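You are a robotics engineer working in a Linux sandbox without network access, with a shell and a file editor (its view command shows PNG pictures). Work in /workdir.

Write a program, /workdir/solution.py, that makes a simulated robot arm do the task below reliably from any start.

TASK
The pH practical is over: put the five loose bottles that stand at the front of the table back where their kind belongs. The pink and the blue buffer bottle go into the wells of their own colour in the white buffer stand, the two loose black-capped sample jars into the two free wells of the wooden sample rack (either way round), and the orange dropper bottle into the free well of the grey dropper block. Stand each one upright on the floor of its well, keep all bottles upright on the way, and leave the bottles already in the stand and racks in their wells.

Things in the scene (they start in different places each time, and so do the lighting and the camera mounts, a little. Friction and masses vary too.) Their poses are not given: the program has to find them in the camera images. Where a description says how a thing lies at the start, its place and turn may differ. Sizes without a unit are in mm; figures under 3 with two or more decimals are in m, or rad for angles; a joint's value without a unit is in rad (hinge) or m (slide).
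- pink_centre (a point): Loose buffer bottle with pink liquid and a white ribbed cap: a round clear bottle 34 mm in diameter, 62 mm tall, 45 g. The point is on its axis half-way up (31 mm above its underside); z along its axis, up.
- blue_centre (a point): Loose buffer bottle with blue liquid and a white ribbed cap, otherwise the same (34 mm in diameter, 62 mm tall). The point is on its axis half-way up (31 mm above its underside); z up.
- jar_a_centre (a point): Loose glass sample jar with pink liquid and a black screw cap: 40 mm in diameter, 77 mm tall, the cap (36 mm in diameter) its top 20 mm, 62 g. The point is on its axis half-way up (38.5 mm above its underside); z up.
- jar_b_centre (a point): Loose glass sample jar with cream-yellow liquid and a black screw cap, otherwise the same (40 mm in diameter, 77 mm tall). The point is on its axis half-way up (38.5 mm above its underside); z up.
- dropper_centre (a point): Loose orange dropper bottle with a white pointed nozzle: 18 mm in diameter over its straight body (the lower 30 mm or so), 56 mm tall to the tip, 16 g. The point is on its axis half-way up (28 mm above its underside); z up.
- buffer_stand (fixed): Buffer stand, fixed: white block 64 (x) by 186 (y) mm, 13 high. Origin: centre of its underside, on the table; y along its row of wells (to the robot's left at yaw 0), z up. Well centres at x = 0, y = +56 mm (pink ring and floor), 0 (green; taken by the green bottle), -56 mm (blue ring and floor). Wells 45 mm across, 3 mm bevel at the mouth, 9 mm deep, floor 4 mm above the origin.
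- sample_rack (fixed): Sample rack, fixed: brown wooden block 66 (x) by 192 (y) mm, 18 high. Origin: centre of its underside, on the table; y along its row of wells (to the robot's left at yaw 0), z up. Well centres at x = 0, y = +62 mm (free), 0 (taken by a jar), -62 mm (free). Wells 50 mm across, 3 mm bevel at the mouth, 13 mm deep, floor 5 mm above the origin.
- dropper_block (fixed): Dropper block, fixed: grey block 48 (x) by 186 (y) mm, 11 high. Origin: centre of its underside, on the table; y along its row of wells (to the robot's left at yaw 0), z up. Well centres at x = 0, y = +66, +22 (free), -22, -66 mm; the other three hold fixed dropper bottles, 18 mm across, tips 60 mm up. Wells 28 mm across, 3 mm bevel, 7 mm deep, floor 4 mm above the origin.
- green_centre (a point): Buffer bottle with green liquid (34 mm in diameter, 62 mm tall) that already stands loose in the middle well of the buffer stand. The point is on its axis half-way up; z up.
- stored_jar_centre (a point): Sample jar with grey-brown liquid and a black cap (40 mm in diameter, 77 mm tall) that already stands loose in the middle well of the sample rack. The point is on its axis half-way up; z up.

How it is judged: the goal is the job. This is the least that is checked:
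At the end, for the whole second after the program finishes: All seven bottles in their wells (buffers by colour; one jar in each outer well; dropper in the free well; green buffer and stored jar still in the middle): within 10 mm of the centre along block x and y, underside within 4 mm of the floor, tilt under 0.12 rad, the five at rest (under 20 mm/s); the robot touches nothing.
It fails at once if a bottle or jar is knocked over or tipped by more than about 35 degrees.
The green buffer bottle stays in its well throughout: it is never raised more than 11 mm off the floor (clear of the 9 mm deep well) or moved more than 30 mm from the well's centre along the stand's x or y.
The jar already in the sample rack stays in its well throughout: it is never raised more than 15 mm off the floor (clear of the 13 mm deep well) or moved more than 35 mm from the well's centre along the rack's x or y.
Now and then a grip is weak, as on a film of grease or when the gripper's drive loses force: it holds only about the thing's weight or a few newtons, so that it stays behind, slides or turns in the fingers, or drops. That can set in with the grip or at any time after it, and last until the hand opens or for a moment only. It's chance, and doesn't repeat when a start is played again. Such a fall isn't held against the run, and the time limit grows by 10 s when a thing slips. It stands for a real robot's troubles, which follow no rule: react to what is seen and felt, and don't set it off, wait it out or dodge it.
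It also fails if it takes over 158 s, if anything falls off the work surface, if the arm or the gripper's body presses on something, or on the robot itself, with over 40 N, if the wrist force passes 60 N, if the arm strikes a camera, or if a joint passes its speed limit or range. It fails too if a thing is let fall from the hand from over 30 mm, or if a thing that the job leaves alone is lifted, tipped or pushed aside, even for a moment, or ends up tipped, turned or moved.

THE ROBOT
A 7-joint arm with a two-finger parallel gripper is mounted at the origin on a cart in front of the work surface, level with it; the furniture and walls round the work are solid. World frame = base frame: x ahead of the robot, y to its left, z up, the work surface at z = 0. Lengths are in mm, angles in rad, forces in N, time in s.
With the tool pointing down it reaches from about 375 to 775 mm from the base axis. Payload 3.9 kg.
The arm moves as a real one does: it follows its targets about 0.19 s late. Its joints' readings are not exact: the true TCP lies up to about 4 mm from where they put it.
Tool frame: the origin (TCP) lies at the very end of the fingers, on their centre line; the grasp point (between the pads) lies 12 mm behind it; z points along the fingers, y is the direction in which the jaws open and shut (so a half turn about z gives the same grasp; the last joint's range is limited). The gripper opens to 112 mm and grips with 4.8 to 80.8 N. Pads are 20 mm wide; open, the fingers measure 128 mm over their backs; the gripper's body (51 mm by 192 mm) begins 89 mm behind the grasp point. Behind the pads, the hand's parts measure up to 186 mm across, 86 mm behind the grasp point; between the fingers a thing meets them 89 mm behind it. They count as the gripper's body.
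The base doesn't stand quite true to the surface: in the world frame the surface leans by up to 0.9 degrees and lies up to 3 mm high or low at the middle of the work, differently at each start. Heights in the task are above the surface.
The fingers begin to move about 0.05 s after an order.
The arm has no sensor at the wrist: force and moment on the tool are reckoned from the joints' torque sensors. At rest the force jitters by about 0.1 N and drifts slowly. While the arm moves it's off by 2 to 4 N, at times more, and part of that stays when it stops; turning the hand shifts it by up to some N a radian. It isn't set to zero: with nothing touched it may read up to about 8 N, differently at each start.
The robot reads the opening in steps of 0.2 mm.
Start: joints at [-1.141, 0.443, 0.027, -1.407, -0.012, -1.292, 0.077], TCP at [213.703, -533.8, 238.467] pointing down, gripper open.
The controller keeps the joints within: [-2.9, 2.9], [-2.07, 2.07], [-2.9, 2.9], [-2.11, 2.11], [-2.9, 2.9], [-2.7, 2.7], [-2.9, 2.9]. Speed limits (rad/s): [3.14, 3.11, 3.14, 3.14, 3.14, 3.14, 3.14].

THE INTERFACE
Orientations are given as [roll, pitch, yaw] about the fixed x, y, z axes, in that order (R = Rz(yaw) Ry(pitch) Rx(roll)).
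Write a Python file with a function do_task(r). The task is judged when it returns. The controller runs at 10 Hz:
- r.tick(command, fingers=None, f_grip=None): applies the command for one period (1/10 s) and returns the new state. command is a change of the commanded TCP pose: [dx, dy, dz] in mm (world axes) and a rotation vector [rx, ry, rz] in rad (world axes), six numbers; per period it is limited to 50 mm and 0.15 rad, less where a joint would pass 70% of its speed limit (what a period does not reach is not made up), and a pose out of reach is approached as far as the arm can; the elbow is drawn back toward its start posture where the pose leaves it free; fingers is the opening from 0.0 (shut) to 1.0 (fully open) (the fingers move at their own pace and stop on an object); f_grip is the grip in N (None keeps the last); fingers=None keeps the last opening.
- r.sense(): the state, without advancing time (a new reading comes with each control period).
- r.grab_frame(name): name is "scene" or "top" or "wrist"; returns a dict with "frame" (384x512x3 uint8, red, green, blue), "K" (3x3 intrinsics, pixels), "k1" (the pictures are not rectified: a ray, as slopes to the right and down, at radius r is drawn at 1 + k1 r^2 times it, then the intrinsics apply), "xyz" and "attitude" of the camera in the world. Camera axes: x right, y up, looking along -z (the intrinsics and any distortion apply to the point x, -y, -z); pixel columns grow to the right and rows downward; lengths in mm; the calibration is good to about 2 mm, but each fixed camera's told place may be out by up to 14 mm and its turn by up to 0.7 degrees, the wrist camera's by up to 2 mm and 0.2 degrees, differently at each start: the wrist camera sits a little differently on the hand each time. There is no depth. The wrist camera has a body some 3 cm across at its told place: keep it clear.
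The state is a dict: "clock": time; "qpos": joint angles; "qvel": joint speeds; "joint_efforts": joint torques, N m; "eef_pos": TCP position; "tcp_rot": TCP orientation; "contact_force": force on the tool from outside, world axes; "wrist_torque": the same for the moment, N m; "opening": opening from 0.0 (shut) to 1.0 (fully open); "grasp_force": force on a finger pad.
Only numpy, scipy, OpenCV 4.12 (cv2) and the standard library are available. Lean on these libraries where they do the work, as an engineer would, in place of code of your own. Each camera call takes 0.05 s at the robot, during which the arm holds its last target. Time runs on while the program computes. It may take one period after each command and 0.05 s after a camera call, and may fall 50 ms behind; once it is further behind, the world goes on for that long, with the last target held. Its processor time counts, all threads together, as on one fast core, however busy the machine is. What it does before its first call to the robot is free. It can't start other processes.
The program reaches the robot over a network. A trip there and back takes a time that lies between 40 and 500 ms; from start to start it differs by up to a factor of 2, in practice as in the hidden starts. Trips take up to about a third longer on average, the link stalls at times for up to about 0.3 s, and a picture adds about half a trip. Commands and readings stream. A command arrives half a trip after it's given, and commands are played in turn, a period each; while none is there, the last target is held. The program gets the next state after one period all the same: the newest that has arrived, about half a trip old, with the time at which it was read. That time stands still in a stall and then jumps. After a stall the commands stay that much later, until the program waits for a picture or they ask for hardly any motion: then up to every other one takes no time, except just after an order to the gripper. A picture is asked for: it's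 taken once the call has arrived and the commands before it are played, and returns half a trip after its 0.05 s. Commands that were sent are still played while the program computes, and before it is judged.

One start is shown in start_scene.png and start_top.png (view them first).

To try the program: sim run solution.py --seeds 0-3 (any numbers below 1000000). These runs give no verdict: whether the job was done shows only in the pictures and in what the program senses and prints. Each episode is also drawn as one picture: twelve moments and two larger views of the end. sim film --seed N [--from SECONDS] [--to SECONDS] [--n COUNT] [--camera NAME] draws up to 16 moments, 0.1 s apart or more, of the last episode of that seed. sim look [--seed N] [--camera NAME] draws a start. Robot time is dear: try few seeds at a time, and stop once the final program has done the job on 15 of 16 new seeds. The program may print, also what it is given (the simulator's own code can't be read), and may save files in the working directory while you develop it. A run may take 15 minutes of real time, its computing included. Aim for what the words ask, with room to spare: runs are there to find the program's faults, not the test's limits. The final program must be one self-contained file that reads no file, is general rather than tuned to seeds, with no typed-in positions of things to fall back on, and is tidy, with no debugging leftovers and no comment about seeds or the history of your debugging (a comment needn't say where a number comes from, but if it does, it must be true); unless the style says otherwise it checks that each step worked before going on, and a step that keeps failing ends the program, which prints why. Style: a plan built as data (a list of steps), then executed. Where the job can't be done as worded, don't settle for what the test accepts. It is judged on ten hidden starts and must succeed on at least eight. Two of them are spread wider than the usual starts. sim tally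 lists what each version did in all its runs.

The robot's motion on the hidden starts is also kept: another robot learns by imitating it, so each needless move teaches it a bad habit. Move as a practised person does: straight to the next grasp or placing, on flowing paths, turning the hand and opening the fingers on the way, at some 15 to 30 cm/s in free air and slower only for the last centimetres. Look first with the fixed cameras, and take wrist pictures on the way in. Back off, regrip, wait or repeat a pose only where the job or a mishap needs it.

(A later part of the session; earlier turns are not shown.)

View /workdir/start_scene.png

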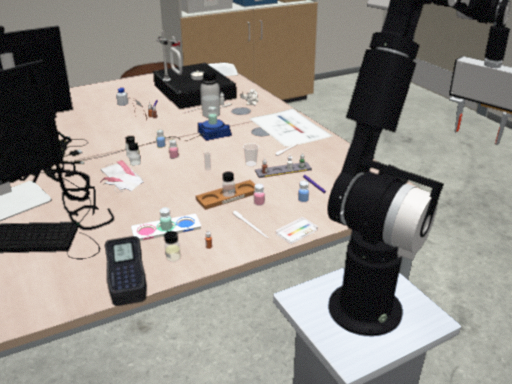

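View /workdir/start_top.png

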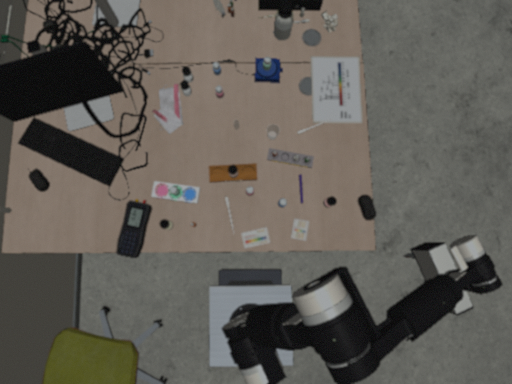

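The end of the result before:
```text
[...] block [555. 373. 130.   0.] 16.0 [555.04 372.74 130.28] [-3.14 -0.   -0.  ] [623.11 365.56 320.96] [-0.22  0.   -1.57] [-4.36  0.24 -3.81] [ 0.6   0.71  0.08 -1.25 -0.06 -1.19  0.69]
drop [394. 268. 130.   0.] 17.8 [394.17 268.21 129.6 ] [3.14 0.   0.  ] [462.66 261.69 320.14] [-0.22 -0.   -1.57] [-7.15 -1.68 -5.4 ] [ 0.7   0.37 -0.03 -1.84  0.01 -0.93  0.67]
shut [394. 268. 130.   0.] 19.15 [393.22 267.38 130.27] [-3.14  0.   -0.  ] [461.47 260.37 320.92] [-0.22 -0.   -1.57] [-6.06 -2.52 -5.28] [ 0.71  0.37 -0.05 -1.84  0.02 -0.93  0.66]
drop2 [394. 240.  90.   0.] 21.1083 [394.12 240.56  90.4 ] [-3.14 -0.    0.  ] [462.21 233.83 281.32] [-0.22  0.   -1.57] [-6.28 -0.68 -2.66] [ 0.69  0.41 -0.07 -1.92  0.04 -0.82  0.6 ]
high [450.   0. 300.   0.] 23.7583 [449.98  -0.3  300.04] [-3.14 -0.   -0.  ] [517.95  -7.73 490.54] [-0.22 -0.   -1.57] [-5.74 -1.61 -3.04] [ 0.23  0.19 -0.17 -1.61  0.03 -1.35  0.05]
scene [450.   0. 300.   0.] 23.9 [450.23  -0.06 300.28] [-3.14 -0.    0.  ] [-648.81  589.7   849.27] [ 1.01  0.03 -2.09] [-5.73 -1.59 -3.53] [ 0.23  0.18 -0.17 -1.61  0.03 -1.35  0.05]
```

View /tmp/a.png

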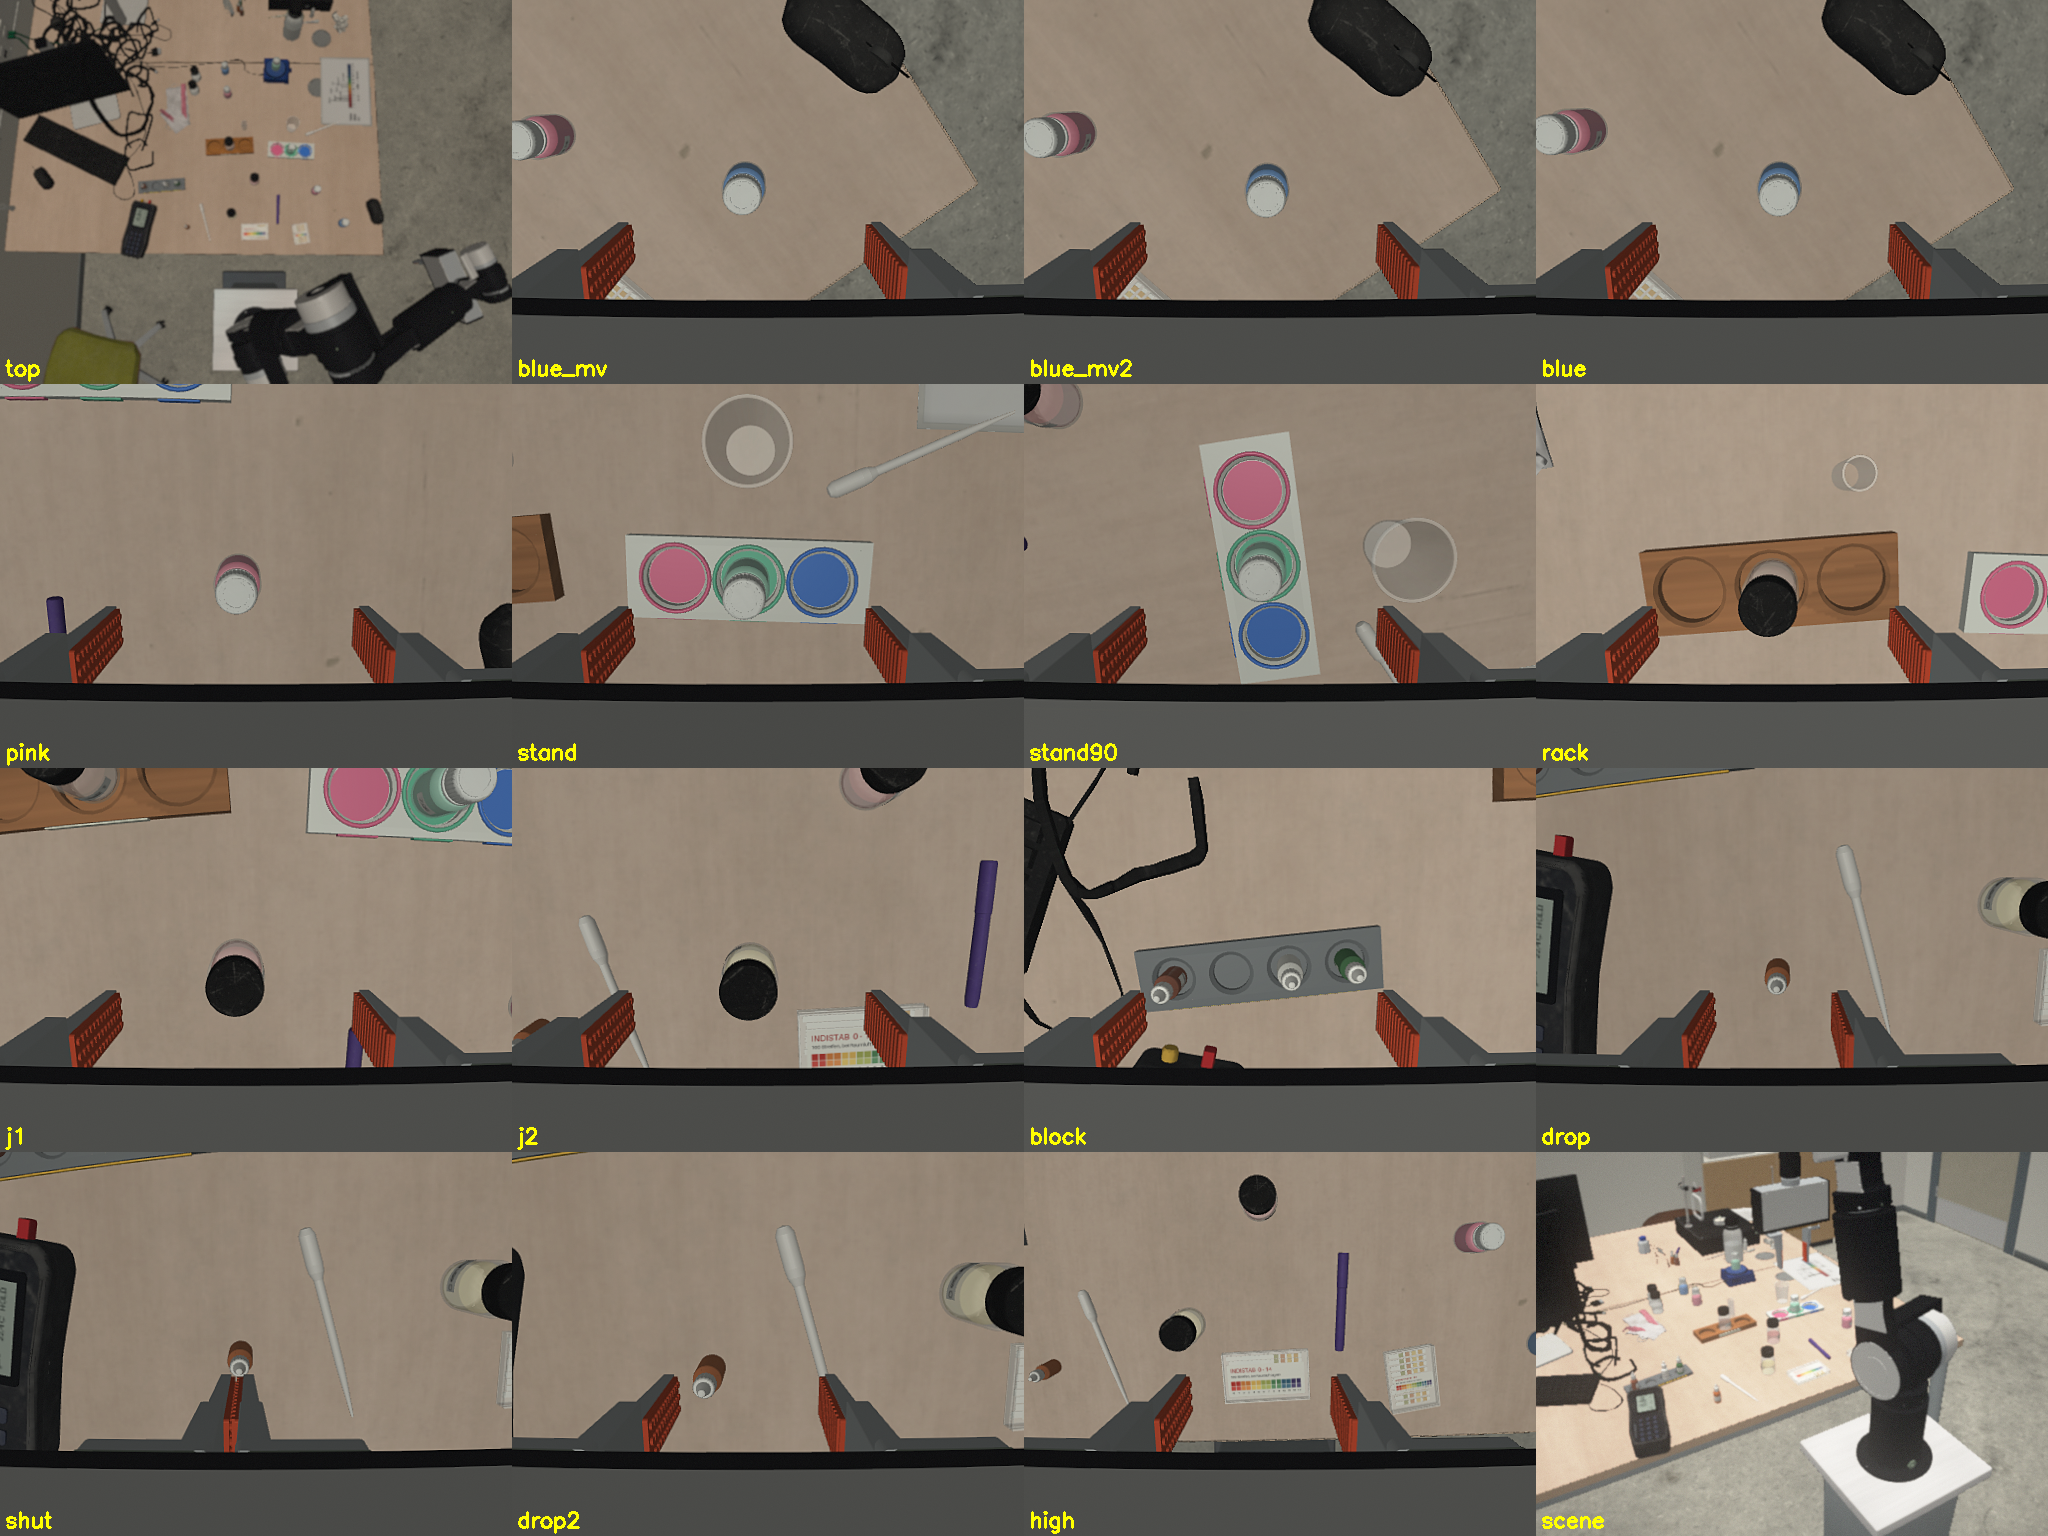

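```bash
cd /workdir; python3 -c "
import pickle,cv2,numpy as np
log,pics=pickle.load(open('dev/data/p1.pkl','rb'))
np.set_printoptions(precision=2,suppress=True,linewidth=200)
for c,s,k in log[:100]+log[150:195]: print(round(s['clock'],2),c,s['eef_pos']-c[:3],(s['tcp_rot'][2]-c[3]).round(3),s['contact_force'],round(s['opening']*112,1),round(s['grasp_force'],1),s['qpos'][2].round(3))
P={p[0]:p[1]['frame'][...,::-1] for p in pics}
def z(n,x,y,w=128,h=96,f=5): return cv2.resize(P[n][y:y+h,x:x+w],None,fx=f,fy=f,interpolation=cv2.INTER_CUBIC)
a=np.hstack([z('blue',0,85),z('pink',175,150),z('drop2',130,170)])
b=np.hstack([z('j1',175,160),z('drop2',384,100),z('shut',170,200)])
c=np.hstack([z('block',100,140,320,160,3),z('rack',100,130,320,160,3)])
d=np.hstack([z('stand',100,120,320,160,3),z('drop2',60,180,320,160,3)])
cv2.imwrite('/tmp/a.png',np.vstack([a,b,c,d]))
"
```

View /tmp/a.png

```text
0.21 [ 215.43 -532.03  237.68   -1.18] [-1.82 -1.43  0.13] -0.005 [ 1.83  1.48 -2.36] 112.0 0.0 0.027
0.27 [ 220.33 -526.98  235.43   -1.17] [-6.69 -6.47  2.4 ] -0.02 [ 1.82  1.39 -2.41] 112.0 0.0 0.027
0.41 [ 228.02 -519.07  231.91   -1.15] [-14.39 -13.87   5.46] -0.043 [ 1.36  0.64 -1.53] 112.0 0.0 0.027
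0.52 [ 238.1  -508.71  227.3    -1.12] [-21.83 -20.55   6.91] -0.065 [ 0.36  0.53 -3.84] 112.0 0.0 0.028
0.61 [ 250.16 -496.3   221.78   -1.08] [-27.63 -26.91   9.99] -0.084 [ 1.72  0.71 -3.27] 112.0 0.0 0.031
0.71 [ 263.82 -482.26  215.53   -1.04] [-31.76 -32.08  13.14] -0.098 [-0.28  1.7  -3.15] 112.0 0.0 0.037
0.82 [ 278.67 -466.99  208.74   -0.99] [-34.1  -35.18  15.2 ] -0.105 [ 0.44  2.54 -1.72] 112.0 0.0 0.044
0.92 [ 294.31 -450.9   201.58   -0.94] [-36.67 -38.21  16.87] -0.114 [ 0.55  1.06 -3.34] 112.0 0.0 0.052
1.02 [ 310.35 -434.4   194.23   -0.89] [-38.47 -40.28  17.91] -0.119 [ 0.21  1.71 -3.  ] 112.0 0.0 0.061
1.11 [ 326.39 -417.9   186.89   -0.85] [-40.62 -42.59  18.98] -0.126 [-0.17  1.96 -4.5 ] 112.0 0.0 0.07
1.22 [ 342.04 -401.81  179.73   -0.8 ] [-39.3  -41.27  18.45] -0.122 [ 1.17  1.74 -3.44] 112.0 0.0 0.082
1.32 [ 356.89 -386.54  172.94   -0.75] [-38.3  -40.19  18.06] -0.119 [-1.78  2.88 -3.48] 112.0 0.0 0.093
1.42 [ 370.54 -372.5   166.69   -0.71] [-36.29 -38.01  17.16] -0.113 [-1.47  3.21 -3.82] 112.0 0.0 0.103
1.51 [ 382.61 -360.09  161.16   -0.67] [-34.54 -36.1   16.68] -0.107 [-0.84  2.17 -3.41] 112.0 0.0 0.113
1.62 [ 392.68 -349.73  156.55   -0.64] [-29.09 -30.7   15.7 ] -0.091 [-0.43  1.42 -3.26] 112.0 0.0 0.123
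1.72 [ 400.37 -341.82  153.03   -0.62] [-23.79 -25.76  15.33] -0.075 [-1.65  2.07 -3.66] 112.0 0.0 0.131
1.81 [ 405.28 -336.77  150.79   -0.61] [-18.54 -20.54  13.01] -0.059 [-1.1   0.94 -3.07] 112.0 0.0 0.136
1.91 [ 407.  -335.   150.    -0.6] [-11.69 -12.89   8.19] -0.037 [-1.41  1.59 -4.22] 112.0 0.0 0.139
2.3 [ 407.  -335.   150.    -0.6] [1.01 0.75 0.21] 0.002 [-3.95  2.85 -4.42] 112.0 0.0 0.14
2.41 [ 407.  -335.   150.    -0.6] [0.93 0.75 0.06] 0.003 [-3.6   2.53 -4.96] 112.0 0.0 0.139
2.5 [ 407.  -335.   150.    -0.6] [-0.11  0.09 -0.11] 0.002 [-3.05  2.04 -4.95] 112.0 0.0 0.134
2.61 [ 407.  -335.   150.    -0.6] [-1.33 -0.49 -0.42] 0.003 [-2.17  1.6  -4.22] 112.0 0.0 0.128
2.86 [ 410.56 -332.2   149.44   -0.58] [-5.33 -1.92 -0.66] -0.016 [-2.72  1.52 -4.32] 112.0 0.0 0.116
2.96 [ 420.21 -324.6   147.92   -0.54] [-13.74  -9.6    1.34] -0.059 [-1.94  1.5  -3.44] 112.0 0.0 0.114
3.06 [ 434.43 -313.4   145.68   -0.47] [-24.94 -19.02   3.49] -0.113 [-0.27  1.88 -4.44] 112.0 0.0 0.114
3.15 [ 451.7  -299.8   142.96   -0.39] [-36.81 -28.55   5.39] -0.169 [-3.41 -0.72 -4.26] 112.0 0.0 0.115
3.25 [ 470.5 -285.   140.    -0.3] [-43.64 -34.12   6.56] -0.203 [-3.45  0.27 -1.91] 112.0 0.0 0.127
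3.35 [ 489.3  -270.2   137.04   -0.21] [-45.92 -36.41   7.14] -0.217 [-4.37 -0.21 -2.82] 112.0 0.0 0.147
3.46 [ 506.57 -256.6   134.32   -0.13] [-43.34 -35.1    6.85] -0.21 [-5.34  2.29 -1.44] 112.0 0.0 0.168
3.55 [ 520.79 -245.4   132.08   -0.06] [-40.42 -33.71   6.47] -0.201 [-5.58  1.1  -4.04] 112.0 0.0 0.187
3.66 [ 530.44 -237.8   130.56   -0.02] [-31.16 -26.95   5.08] -0.16 [-4.25 -0.54 -3.7 ] 112.0 0.0 0.206
3.76 [ 534. -235.  130.    0.] [-19.69 -17.46   3.13] -0.107 [-4.78  0.24 -3.44] 112.0 0.0 0.221
3.86 [ 534. -235.  130.    0.] [-8.85 -8.    1.19] -0.052 [-5.61 -1.39 -2.44] 112.0 0.0 0.231
3.96 [ 534. -235.  130.    0.] [-2.95 -2.62  0.12] -0.021 [-6.49 -0.53 -2.73] 112.0 0.0 0.233
4.05 [ 534. -235.  130.    0.] [ 0.11  0.64 -0.1 ] -0.005 [-6.09  1.03 -3.31] 112.0 0.0 0.233
4.15 [ 534. -235.  130.    0.] [1.19 1.13 0.13] 0.003 [-5.55  1.05 -2.89] 112.0 0.0 0.228
4.41 [ 537.27 -233.19  130.      0.  ] [-3.15 -2.29  0.2 ] 0.001 [-5.17  0.14 -4.2 ] 112.0 0.0 0.207
4.52 [ 546.3  -228.19  130.      0.  ] [-11.77  -6.81   0.18] 0.001 [-5.41 -0.47 -3.5 ] 112.0 0.0 0.204
4.61 [ 559.94 -220.62  130.      0.  ] [-23.1  -13.24   0.36] 0.002 [-6.84 -0.5  -3.32] 112.0 0.0 0.201
4.71 [ 577.04 -211.15  130.      0.  ] [-33.6  -19.33   0.5 ] 0.0 [-6.06 -0.92 -2.  ] 112.0 0.0 0.198
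4.81 [ 596.44 -200.39  130.      0.  ] [-41.7  -23.43   0.43] -0.001 [-6.64 -1.11 -3.2 ] 112.0 0.0 0.197
4.92 [ 617. -189.  130.    0.] [-46.1  -25.25   0.19] -0.003 [-5.14 -0.59 -3.47] 112.0 0.0 0.197
5.01 [ 637.56 -177.61  130.      0.  ] [-51.07 -28.72   0.13] -0.005 [-6.53 -1.02 -4.06] 112.0 0.0 0.197
5.11 [ 656.96 -166.85  130.      0.  ] [-51.73 -30.35   0.18] -0.007 [-7.11 -1.37 -3.4 ] 112.0 0.0 0.198
5.21 [ 674.06 -157.38  130.      0.  ] [-48.63 -28.57   0.1 ] -0.006 [-6.66 -1.51 -2.38] 112.0 0.0 0.204
5.32 [ 687.7  -149.81  130.      0.  ] [-41.07 -24.09  -0.11] -0.005 [-4.47 -0.19 -5.56] 112.0 0.0 0.21
5.41 [ 696.73 -144.81  130.      0.  ] [-33.75 -19.77  -0.33] -0.004 [-4.98 -1.09 -2.59] 112.0 0.0 0.215
5.52 [ 700. -143.  130.    0.] [-20.91 -12.21  -0.71] -0.003 [-4.77 -1.84 -3.62] 112.0 0.0 0.22
5.62 [ 700. -143.  130.    0.] [-10.27  -5.88  -1.15] -0.003 [-6.28 -0.46 -3.08] 112.0 0.0 0.222
5.72 [ 700. -143.  130.    0.] [-4.35 -2.44 -1.31] -0.002 [-4.07 -1.79 -4.02] 112.0 0.0 0.223
5.81 [ 700. -143.  130.    0.] [-1.85 -0.67 -0.88] -0.001 [-5.43 -0.08 -3.97] 112.0 0.0 0.223
5.92 [ 700. -143.  130.    0.] [-0.28  0.73 -0.05] 0.001 [-4.8  -1.57 -3.56] 112.0 0.0 0.222
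6.16 [ 700.   -143.    130.      0.02] [ 0.28 -0.08  0.42] -0.015 [-5.02  0.05 -4.44] 112.0 0.0 0.215
6.26 [ 700.   -143.    130.      0.06] [ 0.13 -0.18  0.25] -0.058 [-4.67 -0.37 -4.7 ] 112.0 0.0 0.213
6.36 [ 700.   -143.    130.      0.13] [ 0.1  -0.11  0.18] -0.113 [-4.42 -0.12 -4.09] 112.0 0.0 0.213
6.47 [ 700.   -143.    130.      0.22] [ 0.07 -0.13  0.14] -0.167 [-5.54 -0.49 -3.18] 112.0 0.0 0.213
6.57 [ 700.   -143.    130.      0.32] [0.88 1.75 0.07] -0.216 [-6.4  -1.26 -3.73] 112.0 0.0 0.218
6.67 [ 700.   -143.    130.      0.44] [2.43 2.94 0.11] -0.254 [-5.62 -0.43 -2.71] 112.0 0.0 0.23
6.77 [ 700.   -143.    130.      0.57] [ 2.6   3.18 -0.97] -0.284 [-7.27 -2.46 -4.19] 112.0 0.0 0.246
6.87 [ 700.  -143.   130.     0.7] [ 2.02  3.25 -2.48] -0.305 [-7.57 -1.13 -3.75] 112.0 0.0 0.264
6.97 [ 700.   -143.    130.      0.83] [ 1.69  3.32 -3.98] -0.316 [-7.29 -4.19 -2.85] 112.0 0.0 0.283
7.06 [ 700.   -143.    130.      0.96] [ 1.43  3.4  -5.  ] -0.327 [-7.35 -4.43 -3.09] 112.0 0.0 0.302
7.17 [ 700.   -143.    130.      1.08] [ 1.43  3.42 -5.02] -0.306 [-5.79 -4.64 -1.8 ] 112.0 0.0 0.323
7.26 [ 700.   -143.    130.      1.18] [ 1.46  3.37 -4.94] -0.297 [-5.11 -5.73 -4.24] 112.0 0.0 0.34
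7.37 [ 700.   -143.    130.      1.27] [ 1.43  3.37 -4.95] -0.257 [-5.7  -7.16 -2.92] 112.0 0.0 0.358
7.46 [ 700.   -143.    130.      1.34] [ 1.39  3.33 -4.95] -0.225 [-4.53 -8.58 -4.11] 112.0 0.0 0.371
7.56 [ 700.   -143.    130.      1.38] [ 1.42  3.34 -4.95] -0.173 [-3.99 -6.66 -2.49] 112.0 0.0 0.381
7.67 [ 700.  -143.   130.     1.4] [ 1.41  3.34 -4.95] -0.106 [-3.26 -6.95 -3.56] 112.0 0.0 0.387
7.77 [ 700.  -143.   130.     1.4] [ 1.41  3.37 -4.95] -0.052 [-2.82 -7.15 -3.92] 112.0 0.0 0.388
7.86 [ 700.  -143.   130.     1.4] [ 1.4   3.33 -4.96] -0.022 [-2.58 -7.89 -2.79] 112.0 0.0 0.388
7.97 [ 700.  -143.   130.     1.4] [ 0.43  0.5  -4.21] -0.007 [-3.85 -9.17 -3.41] 112.0 0.0 0.382
8.07 [ 700.  -143.   130.     1.4] [-0.95 -1.24 -2.92] -0.005 [-3.36 -8.41 -2.93] 112.0 0.0 0.371
8.3 [ 700.18 -140.21  130.      1.38] [-2.46 -3.11 -1.55] 0.015 [-4.02 -8.57 -2.35] 112.0 0.0 0.351
8.41 [ 700.69 -132.34  130.      1.34] [ -2.36 -10.3   -0.76] 0.059 [-4.69 -8.98 -2.14] 112.0 0.0 0.346
8.51 [ 701.48 -120.11  130.      1.27] [ -2.45 -20.33  -0.41] 0.112 [-3.36 -8.44 -2.74] 112.0 0.0 0.337
8.61 [ 702.5  -104.25  130.      1.18] [ -2.84 -30.47  -0.32] 0.166 [ -4.58 -10.04  -3.77] 112.0 0.0 0.321
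8.7 [703.71 -85.48 130.     1.08] [ -3.45 -40.2   -0.31] 0.22 [-5.37 -8.73 -2.48] 112.0 0.0 0.303
8.8 [705.06 -64.53 130.     0.96] [ -3.86 -47.61  -0.34] 0.261 [-4.57 -8.24 -3.56] 112.0 0.0 0.279
8.9 [706.51 -42.13 130.     0.83] [ -4.13 -53.18  -0.27] 0.293 [-5.68 -8.92 -3.98] 112.0 0.0 0.252
9.01 [708.  -19.  130.    0.7] [ -4.05 -55.24   0.55] 0.305 [-7.55 -8.47 -3.19] 112.0 0.0 0.221
9.11 [709.49   4.13 130.     0.57] [ -3.66 -56.95   2.52] 0.316 [-5.97 -7.19 -4.5 ] 112.0 0.0 0.192
9.2 [710.94  26.53 130.     0.44] [ -3.02 -58.79   5.35] 0.327 [-6.06 -6.61 -1.95] 112.0 0.0 0.166
9.3 [712.29  47.48 130.     0.32] [ -1.75 -56.73   7.02] 0.318 [-5.78 -5.01 -3.29] 112.0 0.0 0.139
9.41 [713.5   66.25 130.     0.22] [ -0.2  -51.38   7.12] 0.291 [-7.64 -4.66 -3.73] 112.0 0.0 0.112
9.45 [714.52  82.11 130.     0.13] [ -0.49 -58.4    7.13] 0.332 [-6.51 -3.85 -3.06] 112.0 0.0 0.103
9.61 [715.31  94.34 130.     0.06] [  0.59 -39.07   7.08] 0.225 [-6.42 -3.69 -3.15] 112.0 0.0 0.071
9.71 [715.82 102.21 130.     0.02] [  1.07 -29.59   7.05] 0.175 [-6.32 -2.79 -4.02] 112.0 0.0 0.056
9.8 [716. 105. 130.   0.] [  1.65 -19.2    7.02] 0.119 [-4.94 -1.63 -2.48] 112.0 0.0 0.046
9.9 [716. 105. 130.   0.] [ 2.18 -8.56  6.92] 0.062 [-6.02 -1.53 -1.56] 112.0 0.0 0.039
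10.01 [716. 105. 130.   0.] [ 2.48 -2.05  6.87] 0.027 [-6.85 -2.32 -3.32] 112.0 0.0 0.036
10.1 [716. 105. 130.   0.] [ 2.   -0.5   6.04] 0.011 [-5.7  -0.16 -1.78] 112.0 0.0 0.036
10.21 [716. 105. 130.   0.] [ 1.05 -0.68  3.85] 0.002 [-5.28 -1.08 -3.17] 112.0 0.0 0.036
10.46 [712.74 102.67 130.     0.  ] [3.58 4.56 1.12] 0.002 [-4.9  -0.53 -3.15] 112.0 0.0 0.045
10.56 [703.8   96.28 130.     0.  ] [12.54 11.39  0.91] 0.003 [-4.64  0.07 -2.52] 112.0 0.0 0.047
10.65 [690.44  86.74 130.     0.  ] [21.98 18.47 -2.68] 0.001 [-4.02 -1.18 -2.65] 112.0 0.0 0.047
10.75 [673.93  74.95 130.     0.  ] [31.19 25.54 -5.96] 0.003 [-5.5  -0.42 -2.97] 112.0 0.0 0.047
10.86 [655.52  61.8  130.     0.  ] [38.38 31.31 -5.7 ] 0.007 [-5.27  0.86 -2.13] 112.0 0.0 0.044
10.96 [636.48  48.2  130.     0.  ] [43.31 34.51 -5.05] 0.007 [-4.06  0.09 -4.38] 112.0 0.0 0.034
11.06 [618.07  35.05 130.     0.  ] [45.08 35.3  -4.49] 0.007 [-5.02 -1.05 -2.44] 112.0 0.0 0.023
11.16 [601.56  23.26 130.     0.  ] [44.16 34.25 -3.91] 0.007 [-5.87 -0.28 -5.04] 112.0 0.0 0.012
16.71 [454.56 307.5  130.     0.  ] [53.83 37.26 -3.24] 0.005 [-5.23  0.94 -3.91] 56.4 0.0 0.056
16.81 [435.74 295.22 130.     0.  ] [55.82 38.57 -3.44] 0.005 [-4.41 -0.73 -4.3 ] 56.1 0.0 0.045
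16.91 [419.16 284.41 130.     0.  ] [53.81 37.13 -2.96] 0.005 [-4.45 -2.39 -3.73] 56.1 0.0 0.032
17.0 [405.93 275.78 130.     0.  ] [49.61 34.36 -2.47] 0.005 [-4.76 -1.92 -2.76] 56.1 0.0 0.021
17.1 [397.17 270.07 130.     0.  ] [40.23 28.14 -2.09] 0.006 [-4.82 -0.83 -3.5 ] 55.9 0.0 0.009
17.21 [394. 268. 130.   0.] [26.1  18.78 -1.77] 0.006 [-6.08 -0.38 -3.57] 55.9 0.0 -0.002
17.31 [394. 268. 130.   0.] [13.57 10.58 -1.53] 0.006 [-6.65 -1.38 -3.12] 55.9 0.0 -0.011
17.41 [394. 268. 130.   0.] [ 5.48  5.28 -1.34] 0.005 [-5.28 -3.1  -3.62] 55.9 0.0 -0.017
17.51 [394. 268. 130.   0.] [ 1.94  2.31 -0.91] 0.003 [-6.18 -4.51 -4.61] 55.9 0.0 -0.023
17.61 [394. 268. 130.   0.] [ 0.78  1.01 -0.65] 0.002 [-6.83 -2.61 -5.82] 55.9 0.0 -0.026
17.9 [394. 268. 130.   0.] [ 0.08  0.08 -0.25] 0.0 [-6.98 -1.55 -5.67] 55.9 0.0 -0.032
17.99 [394. 268. 130.   0.] [ 0.06  0.05 -0.15] 0.0 [-6.71 -1.63 -5.14] 50.2 0.0 -0.033
18.09 [394. 268. 130.   0.] [ 0.    0.04 -0.08] 0.0 [-6.59 -1.64 -4.96] 38.4 0.0 -0.034
18.19 [394. 268. 130.   0.] [-0.07 -0.04 -0.04] 0.0 [-6.54 -1.63 -5.2 ] 26.0 0.0 -0.035
18.3 [394. 268. 130.   0.] [-0.17 -0.13 -0.01] -0.0 [-6.2  -1.86 -5.23] 12.5 0.0 -0.036
18.39 [394. 268. 130.   0.] [-0.26 -0.23 -0.  ] -0.0 [-6.42 -2.15 -5.18] 2.6 0.0 -0.037
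18.5 [394. 268. 130.   0.] [-0.34 -0.28  0.06] -0.0 [-6.35 -2.18 -4.83] 0.5 0.0 -0.039
18.59 [394. 268. 130.   0.] [-0.4  -0.32  0.08] -0.0 [-6.22 -2.07 -4.71] 0.5 0.0 -0.04
18.7 [394. 268. 130.   0.] [-0.49 -0.41  0.12] -0.0 [-6.29 -2.01 -5.  ] 0.5 0.0 -0.041
18.8 [394. 268. 130.   0.] [-0.56 -0.44  0.15] -0.0 [-6.46 -1.91 -5.21] 0.5 0.0 -0.042
18.9 [394. 268. 130.   0.] [-0.63 -0.48  0.19] -0.0 [-6.12 -2.14 -5.13] 0.5 0.0 -0.043
19.0 [394. 268. 130.   0.] [-0.7  -0.58  0.22] -0.0 [-6.15 -2.41 -5.05] 0.5 0.0 -0.044
19.25 [394. 268. 130.   0.] [-0.22 -0.2   0.68] -0.0 [-5.79 -1.25 -4.71] 0.5 0.0 -0.046
19.34 [394. 268. 130.   0.] [-0.01  0.04  0.87] 0.0 [-6.38 -1.5  -5.21] 6.4 0.0 -0.046
19.44 [394. 268. 130.   0.] [0.14 0.16 1.02] 0.0 [-6.27 -1.63 -5.31] 18.0 0.0 -0.047
19.55 [394. 268. 130.   0.] [0.25 0.25 1.14] -0.0 [-5.94 -1.33 -4.76] 31.5 0.0 -0.048
19.65 [394. 268. 130.   0.] [0.2  0.15 0.66] -0.0 [-5.74 -0.76 -4.11] 44.0 0.0 -0.048
19.74 [394. 268. 130.   0.] [0.14 0.12 0.28] -0.0 [-5.81 -0.88 -3.86] 55.4 0.0 -0.049
19.85 [394. 268. 130.   0.] [0.07 0.09 0.06] -0.0 [-5.81 -0.98 -3.88] 65.6 0.0 -0.05
19.95 [394. 268. 130.   0.] [0.09 0.1  0.02] -0.0 [-5.85 -0.96 -3.73] 67.0 0.0 -0.051
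20.05 [394. 268. 130.   0.] [0.12 0.07 0.  ] -0.0 [-5.82 -0.84 -3.79] 67.2 0.0 -0.051
20.15 [394. 268. 130.   0.] [ 0.09  0.08 -0.01] -0.0 [-5.63 -0.86 -3.7 ] 67.2 0.0 -0.052
20.25 [394.   263.62 123.75   0.  ] [0.13 4.47 6.25] -0.0 [-5.74 -0.77 -3.75] 67.2 0.0 -0.053
20.35 [394. 254. 110.   0.] [ 0.35 13.96 19.71] 0.001 [-6.35 -1.67 -3.5 ] 67.2 0.0 -0.054
20.45 [394.   244.38  96.25   0.  ] [ 1.81 23.71 30.33] 0.005 [-4.19 -0.26 -3.12] 67.2 0.0 -0.056
20.55 [394. 240.  90.   0.] [ 0.3  21.87 26.39] 0.007 [-3.93 -1.13 -3.37] 67.2 0.0 -0.059
20.65 [394. 240.  90.   0.] [-0.26 12.84 14.46] 0.006 [-4.03 -1.16 -4.17] 67.2 0.0 -0.064
20.75 [394. 240.  90.   0.] [-0.45  5.86  5.77] 0.003 [-5.69 -0.69 -1.99] 67.2 0.0 -0.067
20.85 [394. 240.  90.   0.] [-0.3   2.41  1.95] 0.002 [-5.78 -1.27 -2.13] 67.2 0.0 -0.068
20.95 [394. 240.  90.   0.] [0.03 1.24 0.85] 0.001 [-6.23 -0.5  -3.26] 67.2 0.0 -0.069
21.21 [394.41 238.26  91.52   0.  ] [-0.29  2.06 -1.25] 0.0 [-6.34 -0.44 -2.33] 67.2 0.0 -0.07
21.31 [395.57 233.28  95.88   0.  ] [-1.39  6.73 -5.65] 0.0 [-6.85  0.05 -2.54] 67.2 0.0 -0.07
21.41 [397.4  225.42 102.76   0.  ] [ -2.5   13.3  -12.48] 0.001 [-5.82  0.35 -1.94] 67.2 0.0 -0.071
21.51 [399.82 215.04 111.84   0.  ] [ -4.7   19.29 -20.4 ] 0.001 [-5.71  1.28 -4.67] 67.2 0.0 -0.073
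21.6 [402.75 202.5  122.81   0.  ] [ -7.13  25.14 -26.33] 0.001 [-4.63 -0.49 -4.67] 67.2 0.0 -0.077
```

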